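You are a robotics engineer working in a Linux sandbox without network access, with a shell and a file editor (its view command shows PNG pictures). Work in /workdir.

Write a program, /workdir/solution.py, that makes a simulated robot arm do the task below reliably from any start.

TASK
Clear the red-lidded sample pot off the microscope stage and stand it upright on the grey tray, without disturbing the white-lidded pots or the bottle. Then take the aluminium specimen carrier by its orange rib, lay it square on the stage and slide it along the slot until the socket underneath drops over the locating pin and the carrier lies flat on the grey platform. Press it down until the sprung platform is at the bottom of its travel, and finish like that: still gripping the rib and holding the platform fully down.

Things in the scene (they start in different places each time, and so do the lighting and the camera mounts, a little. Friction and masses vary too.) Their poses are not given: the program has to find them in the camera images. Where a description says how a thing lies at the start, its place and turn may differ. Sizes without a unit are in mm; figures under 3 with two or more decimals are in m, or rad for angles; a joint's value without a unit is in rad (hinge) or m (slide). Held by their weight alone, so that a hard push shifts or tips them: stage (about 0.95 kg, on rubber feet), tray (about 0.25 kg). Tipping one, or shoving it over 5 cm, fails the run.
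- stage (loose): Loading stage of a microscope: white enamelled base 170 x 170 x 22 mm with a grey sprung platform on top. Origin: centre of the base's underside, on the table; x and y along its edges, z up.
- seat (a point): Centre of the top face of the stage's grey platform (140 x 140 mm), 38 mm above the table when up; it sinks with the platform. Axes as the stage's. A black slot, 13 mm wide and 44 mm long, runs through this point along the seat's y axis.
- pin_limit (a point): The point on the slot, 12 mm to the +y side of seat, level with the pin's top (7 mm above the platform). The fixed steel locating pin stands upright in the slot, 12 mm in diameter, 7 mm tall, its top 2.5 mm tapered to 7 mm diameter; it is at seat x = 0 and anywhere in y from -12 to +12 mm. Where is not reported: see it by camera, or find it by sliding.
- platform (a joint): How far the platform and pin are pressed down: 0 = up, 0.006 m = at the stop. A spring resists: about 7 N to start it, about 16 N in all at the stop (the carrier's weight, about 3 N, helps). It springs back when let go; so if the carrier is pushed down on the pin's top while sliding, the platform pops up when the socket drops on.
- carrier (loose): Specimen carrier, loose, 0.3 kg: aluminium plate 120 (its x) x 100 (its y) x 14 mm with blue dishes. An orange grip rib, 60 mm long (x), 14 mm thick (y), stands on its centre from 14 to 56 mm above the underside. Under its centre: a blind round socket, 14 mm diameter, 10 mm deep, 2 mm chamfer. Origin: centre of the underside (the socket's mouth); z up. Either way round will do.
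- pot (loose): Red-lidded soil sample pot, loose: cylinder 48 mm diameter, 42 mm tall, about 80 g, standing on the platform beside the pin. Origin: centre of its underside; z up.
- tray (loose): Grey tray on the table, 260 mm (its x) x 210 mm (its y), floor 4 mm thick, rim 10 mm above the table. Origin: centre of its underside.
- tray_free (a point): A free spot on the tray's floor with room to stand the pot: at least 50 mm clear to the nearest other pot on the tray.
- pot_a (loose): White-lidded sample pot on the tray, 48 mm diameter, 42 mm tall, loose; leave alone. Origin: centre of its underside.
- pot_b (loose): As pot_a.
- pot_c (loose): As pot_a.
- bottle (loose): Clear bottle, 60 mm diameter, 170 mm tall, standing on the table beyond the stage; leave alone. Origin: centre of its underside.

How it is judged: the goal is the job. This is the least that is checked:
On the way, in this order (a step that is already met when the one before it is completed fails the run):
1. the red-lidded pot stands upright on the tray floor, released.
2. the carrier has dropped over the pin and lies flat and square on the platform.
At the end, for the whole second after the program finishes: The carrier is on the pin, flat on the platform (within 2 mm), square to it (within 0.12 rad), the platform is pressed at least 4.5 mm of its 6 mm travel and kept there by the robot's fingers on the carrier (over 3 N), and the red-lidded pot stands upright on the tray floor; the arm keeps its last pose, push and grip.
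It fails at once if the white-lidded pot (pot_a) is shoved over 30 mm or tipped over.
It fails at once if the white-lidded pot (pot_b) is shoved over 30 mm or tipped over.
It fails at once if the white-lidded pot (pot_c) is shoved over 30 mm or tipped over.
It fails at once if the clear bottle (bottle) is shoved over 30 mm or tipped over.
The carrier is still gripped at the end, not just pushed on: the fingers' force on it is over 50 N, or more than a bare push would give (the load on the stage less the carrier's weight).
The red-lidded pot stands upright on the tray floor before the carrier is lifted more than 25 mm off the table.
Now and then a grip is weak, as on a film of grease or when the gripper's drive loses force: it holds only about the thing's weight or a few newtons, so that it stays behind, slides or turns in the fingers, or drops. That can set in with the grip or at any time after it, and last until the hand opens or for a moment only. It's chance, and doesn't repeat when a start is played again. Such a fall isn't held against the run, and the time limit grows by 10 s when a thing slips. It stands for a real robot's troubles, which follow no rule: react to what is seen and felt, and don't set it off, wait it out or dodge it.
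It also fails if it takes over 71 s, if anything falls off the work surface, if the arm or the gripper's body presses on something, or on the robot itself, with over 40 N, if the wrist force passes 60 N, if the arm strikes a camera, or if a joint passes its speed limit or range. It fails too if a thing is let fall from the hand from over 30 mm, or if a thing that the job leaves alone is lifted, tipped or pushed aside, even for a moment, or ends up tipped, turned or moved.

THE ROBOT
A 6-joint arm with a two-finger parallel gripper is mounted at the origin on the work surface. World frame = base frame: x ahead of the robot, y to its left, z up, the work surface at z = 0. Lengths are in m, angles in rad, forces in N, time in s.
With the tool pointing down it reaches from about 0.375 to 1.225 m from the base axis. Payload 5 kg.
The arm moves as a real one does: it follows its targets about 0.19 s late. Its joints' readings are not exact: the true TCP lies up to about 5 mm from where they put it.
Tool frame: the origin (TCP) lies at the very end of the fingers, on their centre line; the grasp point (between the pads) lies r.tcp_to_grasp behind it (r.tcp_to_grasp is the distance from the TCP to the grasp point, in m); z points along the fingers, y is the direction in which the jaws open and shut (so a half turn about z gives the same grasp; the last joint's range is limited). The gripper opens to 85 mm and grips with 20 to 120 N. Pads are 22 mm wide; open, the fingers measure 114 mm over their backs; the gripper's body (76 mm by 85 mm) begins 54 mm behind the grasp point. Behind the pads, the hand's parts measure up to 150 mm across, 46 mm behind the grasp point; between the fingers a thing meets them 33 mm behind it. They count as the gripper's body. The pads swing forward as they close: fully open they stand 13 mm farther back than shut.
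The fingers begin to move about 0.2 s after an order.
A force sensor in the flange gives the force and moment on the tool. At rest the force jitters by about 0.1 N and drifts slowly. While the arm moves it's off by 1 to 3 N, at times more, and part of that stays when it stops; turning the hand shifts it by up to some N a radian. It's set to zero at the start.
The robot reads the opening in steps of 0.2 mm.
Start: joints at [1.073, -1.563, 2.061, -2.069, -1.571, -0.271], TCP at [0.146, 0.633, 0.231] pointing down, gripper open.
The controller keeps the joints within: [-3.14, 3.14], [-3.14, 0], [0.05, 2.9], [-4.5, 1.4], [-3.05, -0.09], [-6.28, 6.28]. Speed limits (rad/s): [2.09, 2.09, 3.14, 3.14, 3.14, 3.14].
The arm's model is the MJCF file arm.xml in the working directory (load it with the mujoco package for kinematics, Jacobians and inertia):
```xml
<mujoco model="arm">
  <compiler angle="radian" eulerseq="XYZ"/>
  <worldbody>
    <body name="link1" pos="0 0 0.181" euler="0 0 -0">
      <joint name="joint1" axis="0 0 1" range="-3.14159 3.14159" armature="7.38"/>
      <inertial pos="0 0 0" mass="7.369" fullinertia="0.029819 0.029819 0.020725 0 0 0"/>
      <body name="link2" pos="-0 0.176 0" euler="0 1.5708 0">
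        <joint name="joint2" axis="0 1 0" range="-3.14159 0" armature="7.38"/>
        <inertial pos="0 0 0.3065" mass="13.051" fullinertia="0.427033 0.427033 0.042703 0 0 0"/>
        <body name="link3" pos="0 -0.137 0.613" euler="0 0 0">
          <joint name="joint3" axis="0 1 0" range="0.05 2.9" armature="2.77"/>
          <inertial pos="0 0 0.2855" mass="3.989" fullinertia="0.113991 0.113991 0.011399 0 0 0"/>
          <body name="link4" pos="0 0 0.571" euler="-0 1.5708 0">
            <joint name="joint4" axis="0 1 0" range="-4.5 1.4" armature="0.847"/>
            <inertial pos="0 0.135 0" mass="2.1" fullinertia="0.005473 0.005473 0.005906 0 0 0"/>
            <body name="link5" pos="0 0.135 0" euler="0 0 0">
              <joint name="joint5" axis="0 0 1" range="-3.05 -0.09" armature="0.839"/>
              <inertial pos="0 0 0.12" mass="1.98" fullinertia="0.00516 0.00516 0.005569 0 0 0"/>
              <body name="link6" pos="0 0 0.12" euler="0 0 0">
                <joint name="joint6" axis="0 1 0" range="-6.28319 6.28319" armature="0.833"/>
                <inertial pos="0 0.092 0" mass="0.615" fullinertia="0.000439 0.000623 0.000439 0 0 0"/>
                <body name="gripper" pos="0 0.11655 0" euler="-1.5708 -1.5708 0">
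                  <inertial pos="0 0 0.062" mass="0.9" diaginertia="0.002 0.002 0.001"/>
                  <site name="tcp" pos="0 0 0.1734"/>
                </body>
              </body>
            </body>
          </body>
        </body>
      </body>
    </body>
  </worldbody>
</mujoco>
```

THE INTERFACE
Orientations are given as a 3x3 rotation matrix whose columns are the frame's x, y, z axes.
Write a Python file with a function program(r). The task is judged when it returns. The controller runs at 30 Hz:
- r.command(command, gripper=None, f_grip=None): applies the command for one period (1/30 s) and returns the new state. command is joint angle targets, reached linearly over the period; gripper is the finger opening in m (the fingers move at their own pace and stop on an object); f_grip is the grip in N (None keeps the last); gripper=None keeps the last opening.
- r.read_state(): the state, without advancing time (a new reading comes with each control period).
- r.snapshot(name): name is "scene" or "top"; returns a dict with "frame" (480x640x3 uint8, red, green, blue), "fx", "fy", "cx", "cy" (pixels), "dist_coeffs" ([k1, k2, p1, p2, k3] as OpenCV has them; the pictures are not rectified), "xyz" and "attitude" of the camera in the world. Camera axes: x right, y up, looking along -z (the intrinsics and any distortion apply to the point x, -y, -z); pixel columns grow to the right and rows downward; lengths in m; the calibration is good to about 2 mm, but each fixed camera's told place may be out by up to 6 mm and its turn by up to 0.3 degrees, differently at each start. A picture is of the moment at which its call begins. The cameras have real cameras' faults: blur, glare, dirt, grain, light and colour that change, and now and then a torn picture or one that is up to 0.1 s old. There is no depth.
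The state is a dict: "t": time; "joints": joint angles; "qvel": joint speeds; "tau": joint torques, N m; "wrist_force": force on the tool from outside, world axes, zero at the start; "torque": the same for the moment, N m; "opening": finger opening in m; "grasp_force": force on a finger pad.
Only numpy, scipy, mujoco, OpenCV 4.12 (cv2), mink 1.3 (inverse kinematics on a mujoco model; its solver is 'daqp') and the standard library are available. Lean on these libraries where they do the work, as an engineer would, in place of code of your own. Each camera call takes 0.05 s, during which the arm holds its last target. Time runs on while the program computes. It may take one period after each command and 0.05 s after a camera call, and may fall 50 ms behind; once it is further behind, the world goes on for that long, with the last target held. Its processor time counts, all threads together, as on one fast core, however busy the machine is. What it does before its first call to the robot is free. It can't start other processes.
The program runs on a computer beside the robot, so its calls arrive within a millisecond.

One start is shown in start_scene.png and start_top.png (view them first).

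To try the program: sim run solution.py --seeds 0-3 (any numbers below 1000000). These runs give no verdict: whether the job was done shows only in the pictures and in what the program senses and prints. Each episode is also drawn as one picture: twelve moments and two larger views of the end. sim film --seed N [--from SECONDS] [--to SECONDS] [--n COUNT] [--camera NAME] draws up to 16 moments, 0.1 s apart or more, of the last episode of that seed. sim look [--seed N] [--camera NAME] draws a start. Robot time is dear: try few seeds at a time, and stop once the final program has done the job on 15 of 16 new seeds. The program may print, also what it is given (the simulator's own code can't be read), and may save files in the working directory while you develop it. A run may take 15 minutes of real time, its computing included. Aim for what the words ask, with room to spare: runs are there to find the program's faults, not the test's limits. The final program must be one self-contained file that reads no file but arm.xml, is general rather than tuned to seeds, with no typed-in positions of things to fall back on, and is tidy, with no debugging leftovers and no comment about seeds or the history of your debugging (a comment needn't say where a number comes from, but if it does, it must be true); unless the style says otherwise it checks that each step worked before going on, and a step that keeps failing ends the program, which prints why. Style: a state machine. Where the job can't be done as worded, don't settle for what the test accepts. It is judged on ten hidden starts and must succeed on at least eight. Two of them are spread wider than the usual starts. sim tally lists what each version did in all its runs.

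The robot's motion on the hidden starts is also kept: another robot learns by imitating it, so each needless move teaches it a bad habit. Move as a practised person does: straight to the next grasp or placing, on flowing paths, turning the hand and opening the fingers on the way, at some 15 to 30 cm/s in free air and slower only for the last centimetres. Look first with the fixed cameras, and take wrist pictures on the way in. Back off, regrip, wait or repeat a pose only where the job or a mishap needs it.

View /workdir/start_scene.png

View /workdir/start_top.png

```bash
cd /workdir; ls -la; cat arm.xml; sim --help; sim run --help; sim look --help; sim film --help; nproc; python --version
```

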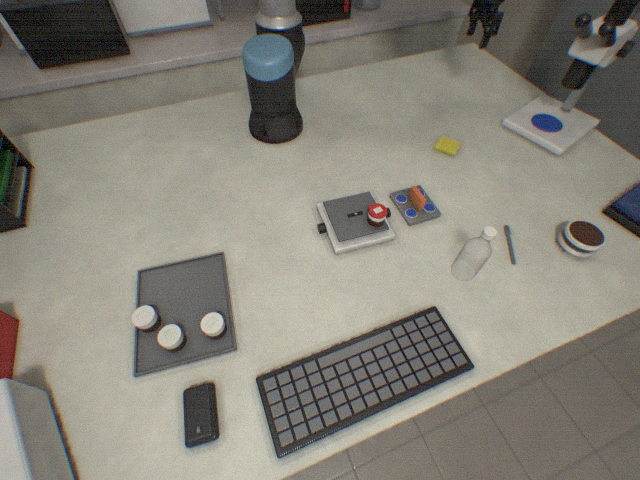

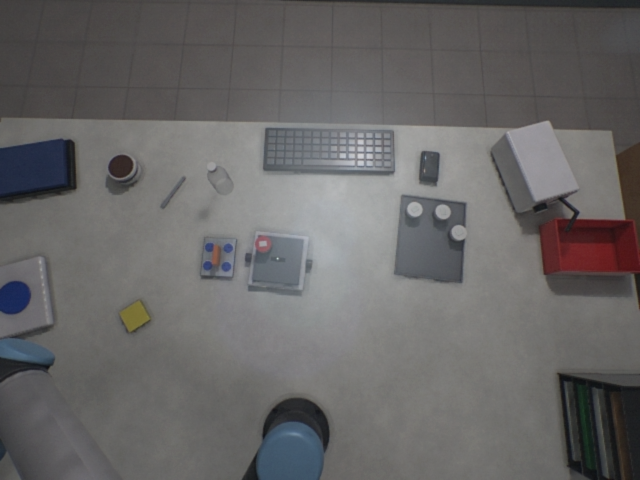

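```text
total 888
drwxr-xr-x  3 agent agent   4096 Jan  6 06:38 .
drwxr-xr-x 23 root  root    4096 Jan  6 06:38 ..
-rw-r--r--  1 agent agent   1916 Jan  1  1970 arm.xml
drwxr-xr-x  2 agent agent   4096 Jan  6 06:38 pics
-rw-r--r--  1 agent agent 574998 Jan  1  1970 start_scene.png
-rw-r--r--  1 agent agent 313505 Jan  1  1970 start_top.png
<mujoco model="arm">
  <compiler angle="radian" eulerseq="XYZ"/>
  <worldbody>
    <body name="link1" pos="0 0 0.181" euler="0 0 -0">
      <joint name="joint1" axis="0 0 1" range="-3.14159 3.14159" armature="7.38"/>
      <inertial pos="0 0 0" mass="7.369" fullinertia="0.029819 0.029819 0.020725 0 0 0"/>
      <body name="link2" pos="-0 0.176 0" euler="0 1.5708 0">
        <joint name="joint2" axis="0 1 0" range="-3.14159 0" armature="7.38"/>
        <inertial pos="0 0 0.3065" mass="13.051" fullinertia="0.427033 0.427033 0.042703 0 0 0"/>
        <body name="link3" pos="0 -0.137 0.613" euler="0 0 0">
          <joint name="joint3" axis="0 1 0" range="0.05 2.9" armature="2.77"/>
          <inertial pos="0 0 0.2855" mass="3.989" fullinertia="0.113991 0.113991 0.011399 0 0 0"/>
          <body name="link4" pos="0 0 0.571" euler="-0 1.5708 0">
            <joint name="joint4" axis="0 1 0" range="-4.5 1.4" armature="0.847"/>
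            <inertial pos="0 0.135 0" mass="2.1" fullinertia="0.005473 0.005473 0.005906 0 0 0"/>
            <body name="link5" pos="0 0.135 0" euler="0 0 0">
              <joint name="joint5" axis="0 0 1" range="-3.05 -0.09" armature="0.839"/>
              <inertial pos="0 0 0.12" mass="1.98" fullinertia="0.00516 0.00516 0.005569 0 0 0"/>
              <body name="link6" pos="0 0 0.12" euler="0 0 0">
                <joint name="joint6" axis="0 1 0" range="-6.28319 6.28319" armature="0.833"/>
                <inertial pos="0 0.092 0" mass="0.615" fullinertia="0.000439 0.000623 0.000439 0 0 0"/>
                <body name="gripper" pos="0 0.11655 0" euler="-1.5708 -1.5708 0">
                  <inertial pos="0 0 0.062" mass="0.9" diaginertia="0.002 0.002 0.001"/>
                  <site name="tcp" pos="0 0 0.1734"/>
                </body>
              </body>
            </body>
          </body>
        </body>
      </body>
    </body>
  </worldbody>
</mujoco>usage: sim [-h] {run,look,film,tally} ...

positional arguments:
  {run,look,film,tally}

options:
  -h, --help            show this help message and exit
usage: sim run [-h] [--seeds SEEDS] [--film] program

positional arguments:
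  program

options:
  -h, --help     show this help message and exit
  --seeds SEEDS
  --film
usage: sim look [-h] [--seed SEED] [--camera CAMERA]

options:
  -h, --help       show this help message and exit
  --seed SEED
  --camera CAMERA
usage: sim film [-h] [--seed SEED] [--from START] [--to STOP] [--n N]
                [--camera CAMERA]

options:
  -h, --help       show this help message and exit
  --seed SEED
  --from START
  --to STOP
  --n N
  --camera CAMERA
4
Python 3.13.15
```

```bash
cd /workdir; mkdir -p data dev; cat > dev/cap.py <<'E'
import numpy as np, pickle, os, time
def program(r):
    out={'scene':[], 'top':[]}
    for i in range(5):
        for n in out: out[n].append(r.snapshot(n))
    s=r.read_state()
    print(s, r.tcp_to_grasp, [a for a in dir(r) if not a.startswith('_')])
    for n in out: print({k:v for k,v in out[n][0].items() if k!='frame'})
    k=len(os.listdir('data'))
    pickle.dump(out,open(f'data/cap{k}.pkl','wb'))
    print('saved',k)
E
sim run dev/cap.py --seeds 0-1; ls data pics; sim look --seed 2; sim tally
```

```text
seed 0: ran (1.8 s)
  peaks (forces smoothed over 0.04 s; joint_speed as a share of its limit): {'wrist_N': 0.03, 'joint_speed': 0.0}
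  printed:
    {'t': 0.5, 'joints': array([ 1.07299829, -1.56330352,  2.0612052 , -2.06880094, -1.57080141,
           -0.27100242]), 'qvel': array([-0.00158817, -0.00117965, -0.00033923, -0.0016463 ,  0.00022299,
            0.00010352]), 'tau': array([ 6.49051724e-03, -4.21232357e+01, -4.13363820e+01, -4.11008364e+00,
           -1.18083871e-02,  1.72869796e-03]), 'wrist_force': array([-0.01418828, -0.10080524,  0.01206784]), 'torque': array([-0.00820053,  0.00319775, -0.00169224]), 'grasp_force': 0.0, 'opening': 0.085444} 0.0187 ['MotionError', 'command', 'read_state', 'snapshot', 'tcp_to_grasp']
    {'fx': 336.7111111111111, 'fy': 336.7111111111111, 'cx': 319.5, 'cy': 239.5, 'dist_coeffs': array([ 0.003 , -0.0001,  0.    ,  0.    ,  0.    ]), 'xyz': array([ 0.98343405, -0.22498958,  0.74997235]), 'attitude': array([[ 0.37487295, -0.77266626,  0.51230569],
           [ 0.92706872,  0.31021414, -0.21050124],
           [ 0.00372273,  0.5538538 ,  0.83260561]])}
    {'fx': 391.58, 'fy': 391.13, 'cx': 319.92, 'cy': 238.51, 'dist_coeffs': array([-0.05389,  0.05909, -0.00084,  0.00067, -0.01916]), 'xyz': array([ 0.31496979, -0.0596787 ,  1.17276204]), 'attitude': array([[-0.02448979,  0.97504723, -0.22064256],
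           [-0.99969744, -0.02439336,  0.00316216],
           [-0.00229896,  0.22065325,  0.97534961]])}
    saved 1
seed 1: ran (1.8 s)
  peaks (forces smoothed over 0.04 s; joint_speed as a share of its limit): {'wrist_N': 0.03, 'joint_speed': 0.0}
  printed:
    {'t': 0.5, 'joints': array([ 1.07299789, -1.56329931,  2.06119769, -2.06879367, -1.57080099,
           -0.2709962 ]), 'qvel': array([-0.00015458,  0.00039988, -0.00037152,  0.00206281, -0.00040349,
           -0.00024206]), 'tau': array([ 1.59748605e-03, -4.21330686e+01, -4.13777109e+01, -4.10222512e+00,
           -4.01391232e-03, -7.27879285e-03]), 'wrist_force': array([ 0.11353072, -0.01636354,  0.17951727]), 'torque': array([ 0.01020651, -0.00773718, -0.00114597]), 'grasp_force': 0.0, 'opening': 0.085444} 0.0187 ['MotionError', 'command', 'read_state', 'snapshot', 'tcp_to_grasp']
    {'fx': 336.7111111111111, 'fy': 336.7111111111111, 'cx': 319.5, 'cy': 239.5, 'dist_coeffs': array([ 0.003 , -0.0001,  0.    ,  0.    ,  0.    ]), 'xyz': array([ 0.98622748, -0.24640334,  0.71159778]), 'attitude': array([[ 0.42525699, -0.73615613,  0.52652697],
           [ 0.90504607,  0.34142149, -0.25361976],
           [ 0.00693612,  0.58438474,  0.81144708]])}
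    {'fx': 391.58, 'fy': 391.13, 'cx': 319.92, 'cy': 238.51, 'dist_coeffs': array([-0.05389,  0.05909, -0.00084,  0.00067, -0.01916]), 'xyz': array([ 0.29746377, -0.04910615,  1.19382144]), 'attitude': array([[-3.89166248e-02,  9.72829082e-01, -2.28230306e-01],
           [-9.99193733e-01, -4.01417135e-02, -7.26365936e-04],
           [-9.86818546e-03,  2.28018024e-01,  9.73606902e-01]])}
    saved 0
2 run
data:
cap0.pkl
cap1.pkl

pics:
picture: /workdir/pics/look_1.png
version 1, dev/cap.py: 2 runs, on seeds 0-1; peak wrist force 0 N, highest fall 0 mm, largest shift of a thing to be left alone 0 mm
The program as it stands hasn't run.
```

```bash
cd /workdir; rm data/*; cat > dev/cap.py <<'E'
import numpy as np, pickle
def program(r):
    out={'scene':[], 'top':[]}
    for i in range(4):
        for n in out: out[n].append(r.snapshot(n))
    k='%05d'%int(abs(out['top'][0]['xyz'][0])*1e5)
    pickle.dump(out,open(f'data/cap{k}.pkl','wb'))
    print('saved',k)
E
sim run dev/cap.py --seeds 0-11 | grep -E "seed|saved" | paste - - | tee dev/caps.txt
cat > dev/ren.py <<'E'
import re,os
for l in open('dev/caps.txt'):
    m=re.search(r'seed (\d+).*saved (\d+)',l)
    if m and os.path.exists(f'data/cap{m[2]}.pkl'): os.rename(f'data/cap{m[2]}.pkl',f'data/s{m[1]}.pkl')
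E
python dev/ren.py; ls data
python - <<'E'
import pickle,cv2,numpy as np
for n in ['top','scene']:
    ims=[pickle.load(open(f'data/s{i}.pkl','rb'))[n][0]['frame'] for i in range(12)]
    cv2.imwrite(f'pics/all_{n}.png',np.vstack([np.hstack(ims[i*3:i*3+3]) for i in range(4)])[...,::-1])
E
```

View /workdir/pics/all_top.png

View /workdir/pics/all_scene.png

```text
seed 0: ran (1.89 s, 0.19 s of it while the program computed)	    saved 31496
seed 1: ran (1.7 s)	    saved 29746
seed 2: ran (1.7 s)	    saved 30889
seed 3: ran (1.7 s)	    saved 32192
seed 4: ran (1.7 s)	    saved 29851
seed 5: ran (1.7 s)	    saved 30741
seed 6: ran (1.92 s, 0.23 s of it while the program computed)	    saved 33458
seed 7: ran (1.7 s)	    saved 29426
seed 8: ran (1.7 s)	    saved 32941
seed 9: ran (1.7 s)	    saved 30782
seed 10: ran (1.7 s)	    saved 33427
seed 11: ran (1.7 s)	    saved 30442
s0.pkl
s1.pkl
s10.pkl
s11.pkl
s2.pkl
s3.pkl
s4.pkl
s5.pkl
s6.pkl
s7.pkl
s8.pkl
s9.pkl
```

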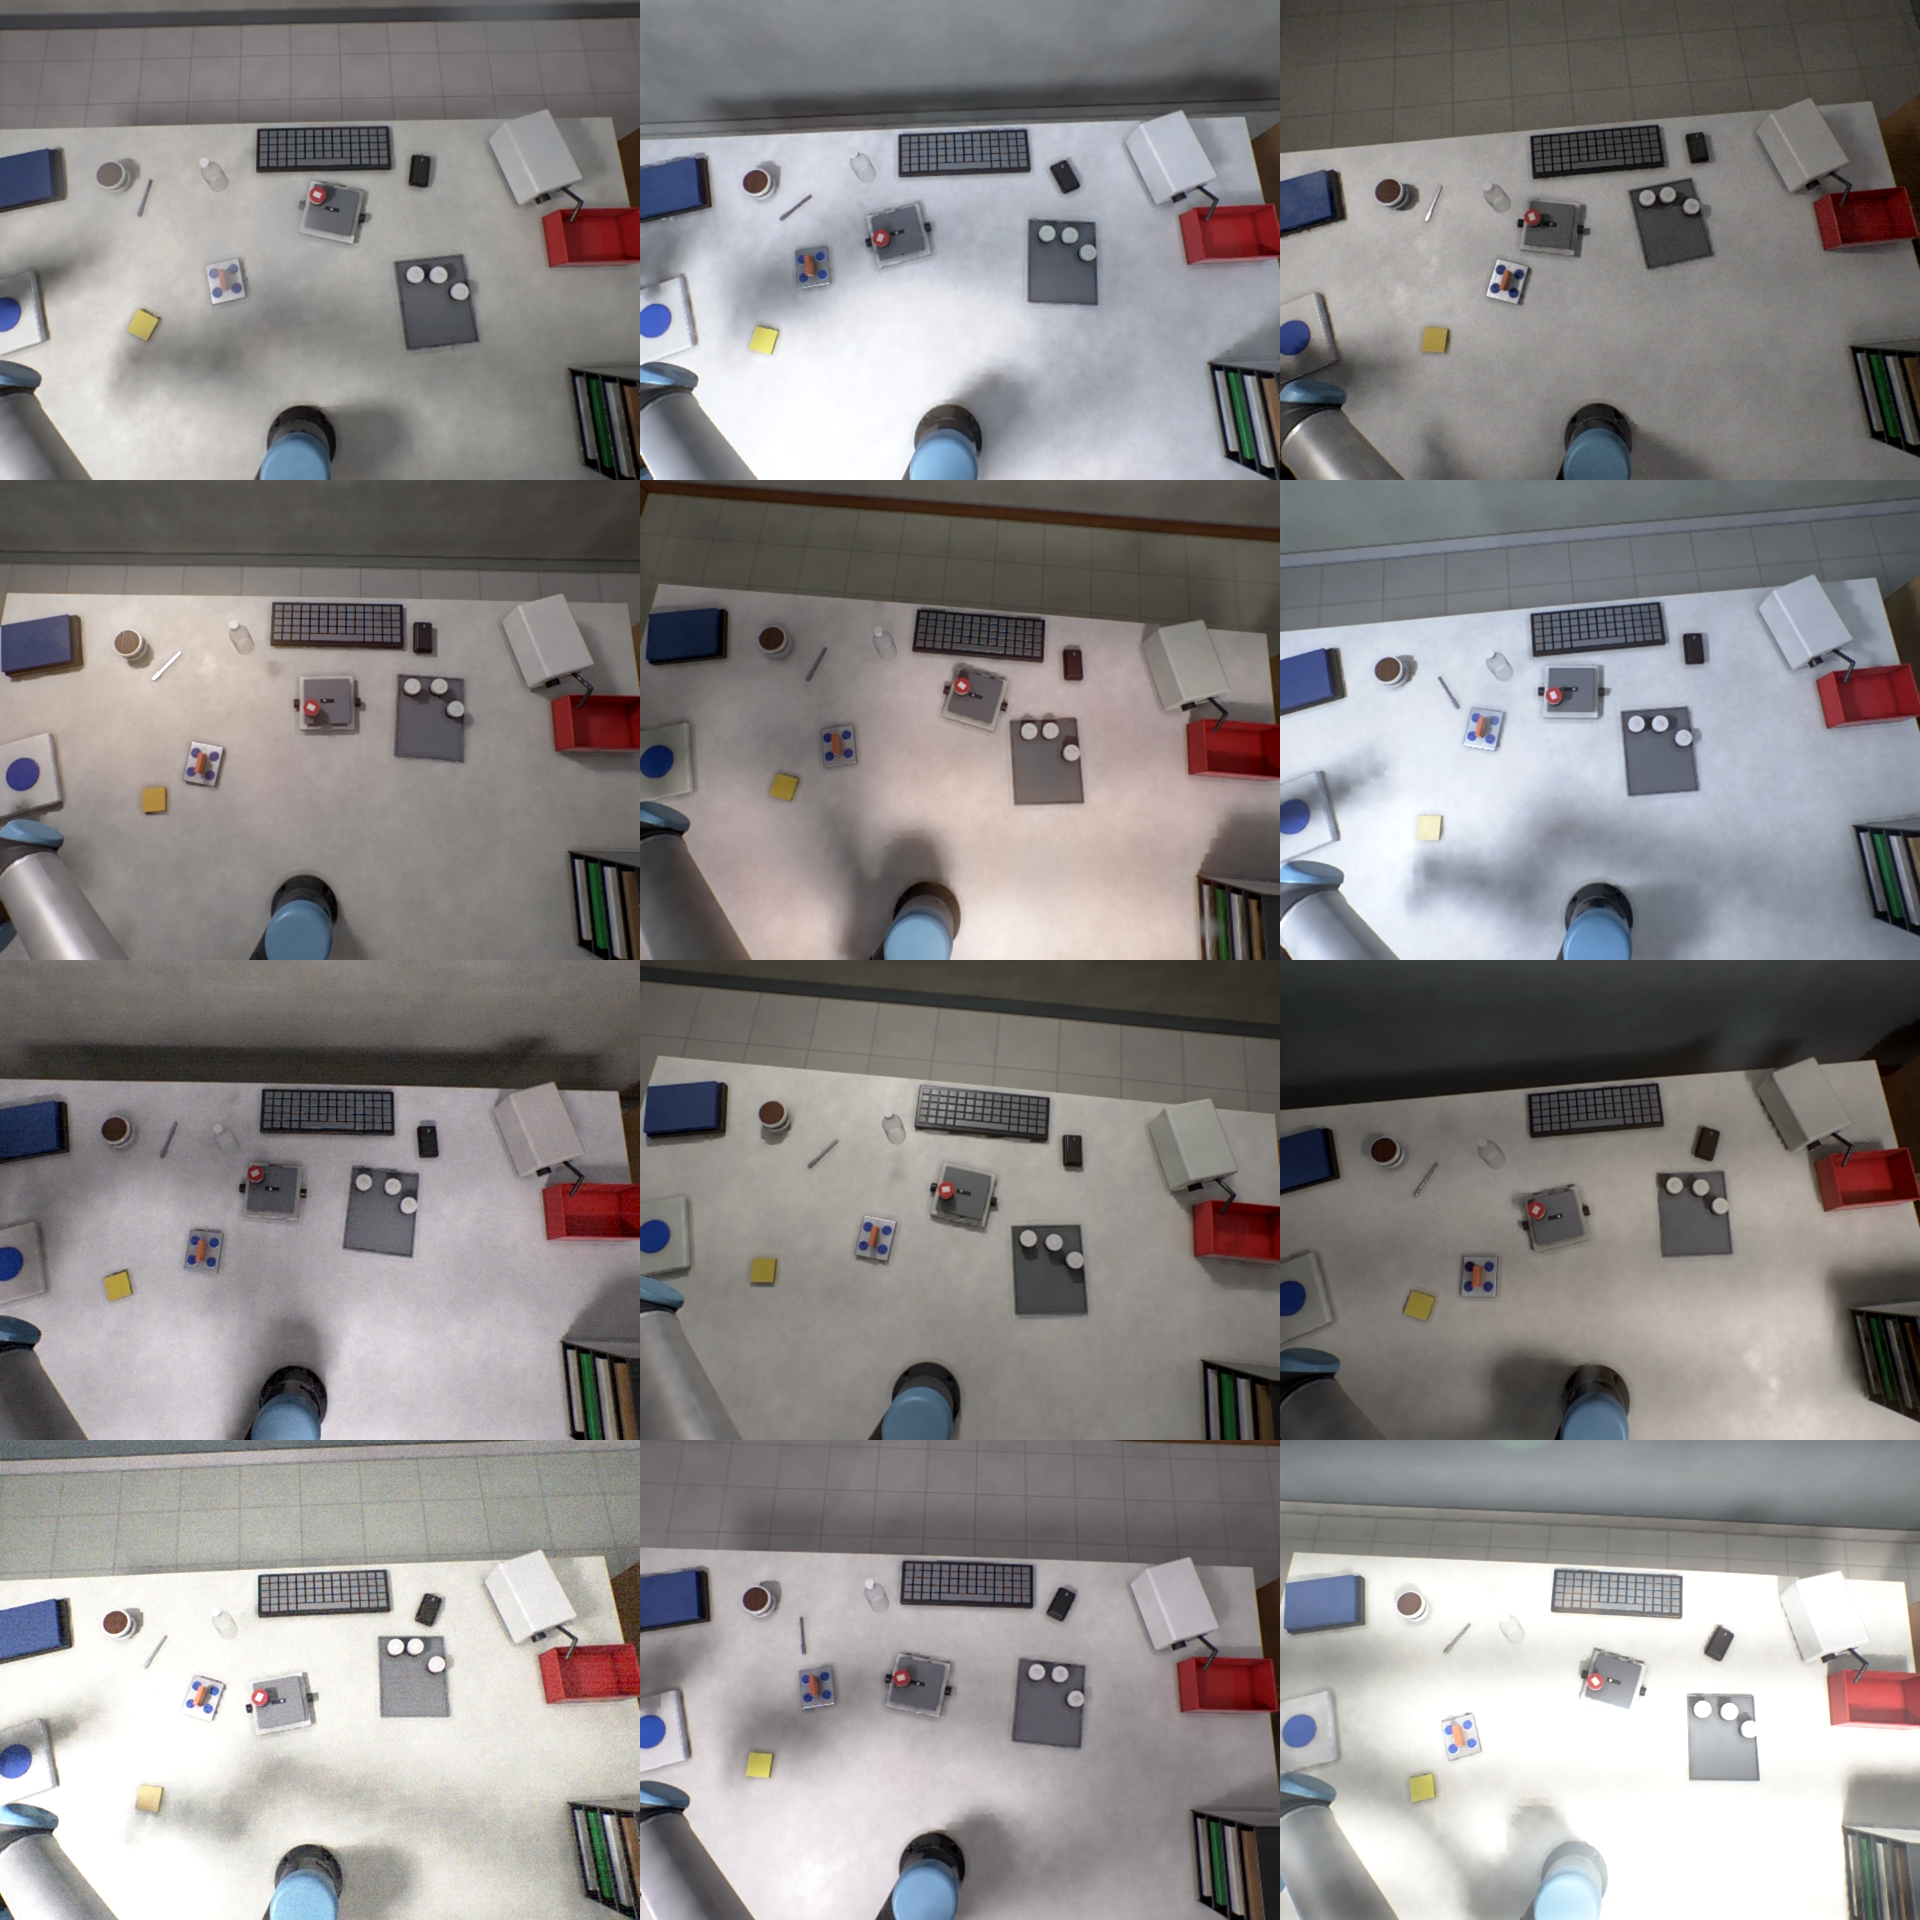

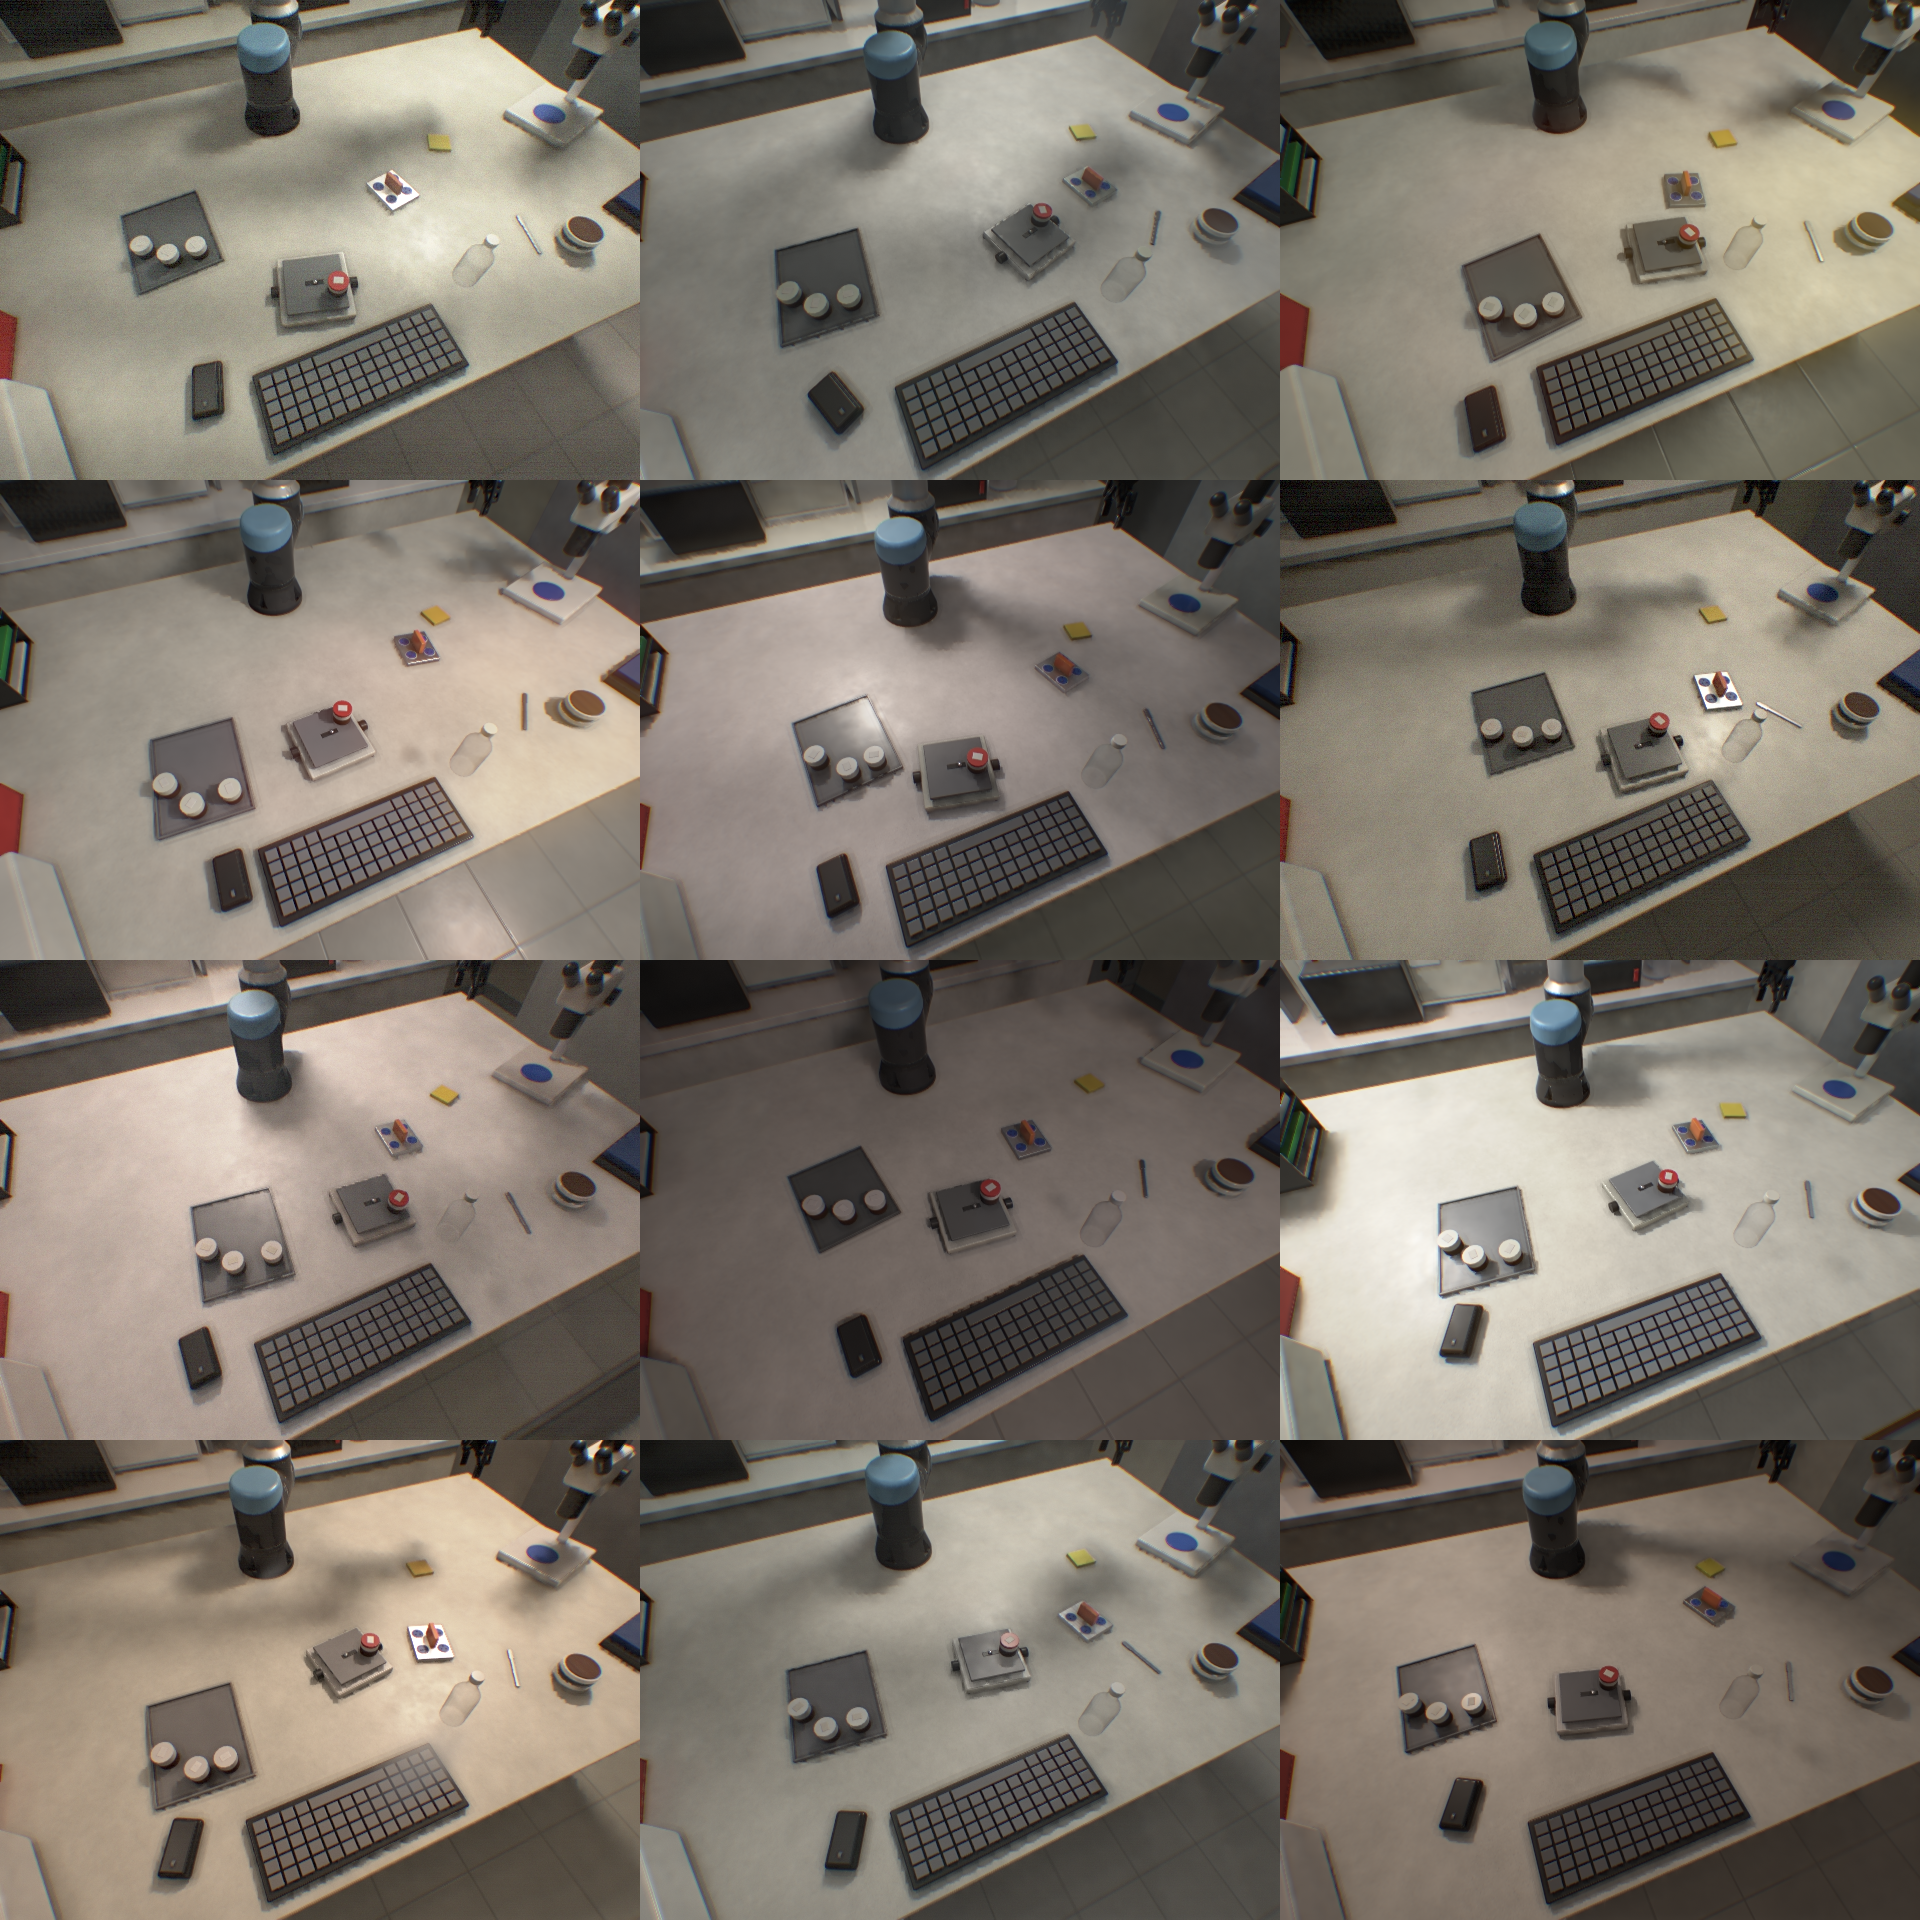

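```bash
cd /workdir; cat > dev/util.py <<'E'
import pickle,cv2,numpy as np
def load(i): return pickle.load(open(f'/workdir/data/s{i}.pkl','rb'))
def proj(c,P):
    p=(np.asarray(P,float)-c['xyz'])@c['attitude']
    x=p[...,0]/-p[...,2]; y=p[...,1]/p[...,2]
    k1,k2,p1,p2,k3=c['dist_coeffs']; r2=x*x+y*y
    g=1+r2*(k1+r2*(k2+r2*k3))
    return np.stack([c['fx']*(x*g+2*p1*x*y+p2*(r2+2*x*x))+c['cx'],c['fy']*(y*g+p1*(r2+2*y*y)+2*p2*x*y)+c['cy']],-1)
def ortho(c,im,ctr,half,res,z):
    a=np.arange(-half,half+1e-9,res)
    X,Y=np.meshgrid(ctr[0]-a,ctr[1]-a,indexing='ij')
    uv=proj(c,np.stack([X,Y,X*0+z],-1)).astype(np.float32)
    return cv2.remap(im,uv[...,0],uv[...,1],cv2.INTER_CUBIC)
def back(c,uv,z):
    K=np.array([[c['fx'],0,c['cx']],[0,c['fy'],c['cy']],[0,0,1]])
    n=cv2.undistortPoints(np.array([[uv]],float),K,c['dist_coeffs'])[0,0]
    d=c['attitude']@[n[0],-n[1],-1]
    return c['xyz']+d*(z-c['xyz'][2])/d[2]
E
cat > dev/v1.py <<'E'
from util import *
st=[(333,211),(259,233),(270,227),(327,224),(334,216),(292,211),(272,230),(323,236),(275,257),(280,261),(278,244),(335,238)]
ca=[(226,280),(172,267),(227,282),(204,283),(198,265),(204,249),(203,290),(236,279),(199,316),(204,258),(177,247),(181,296)]
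for nm,L,z,h in [('st',st,.038,.12),('ca',ca,.014,.1)]:
  rows=[]
  for i in range(12):
    d=load(i); p=back(d['top'][0],L[i],z); print(nm,i,p.round(3))
    t=[]
    for n in ['top','scene']:
        im=np.mean([s['frame'] for s in d[n]],0).astype(np.uint8)
        t.append(ortho(d[n][0],im,p,h,h/160,z))
    rows.append(np.hstack(t))
  cv2.imwrite(f'/workdir/pics/{nm}.png',np.vstack([np.hstack(rows[i*3:i*3+3]) for i in range(4)])[...,::-1])
E
cd dev; python v1.py
```

View /workdir/pics/st.png

View /workdir/pics/ca.png

```text
st 0 [ 0.656 -0.105  0.038]
st 1 [0.593 0.137 0.038]
st 2 [0.627 0.087 0.038]
st 3 [ 0.597 -0.057  0.038]
st 4 [ 0.646 -0.081  0.038]
st 5 [0.657 0.016 0.038]
st 6 [0.598 0.08  0.038]
st 7 [ 0.576 -0.047  0.038]
st 8 [0.527 0.068 0.038]
st 9 [0.517 0.067 0.038]
st 10 [0.53  0.059 0.038]
st 11 [ 0.57  -0.087  0.038]
ca 0 [0.457 0.219 0.014]
ca 1 [0.503 0.41  0.014]
ca 2 [0.473 0.232 0.014]
ca 3 [0.411 0.313 0.014]
ca 4 [0.462 0.322 0.014]
ca 5 [0.571 0.296 0.014]
ca 6 [0.414 0.281 0.014]
ca 7 [0.423 0.198 0.014]
ca 8 [0.376 0.309 0.014]
ca 9 [0.541 0.305 0.014]
ca 10 [0.516 0.374 0.014]
ca 11 [0.368 0.371 0.014]
```

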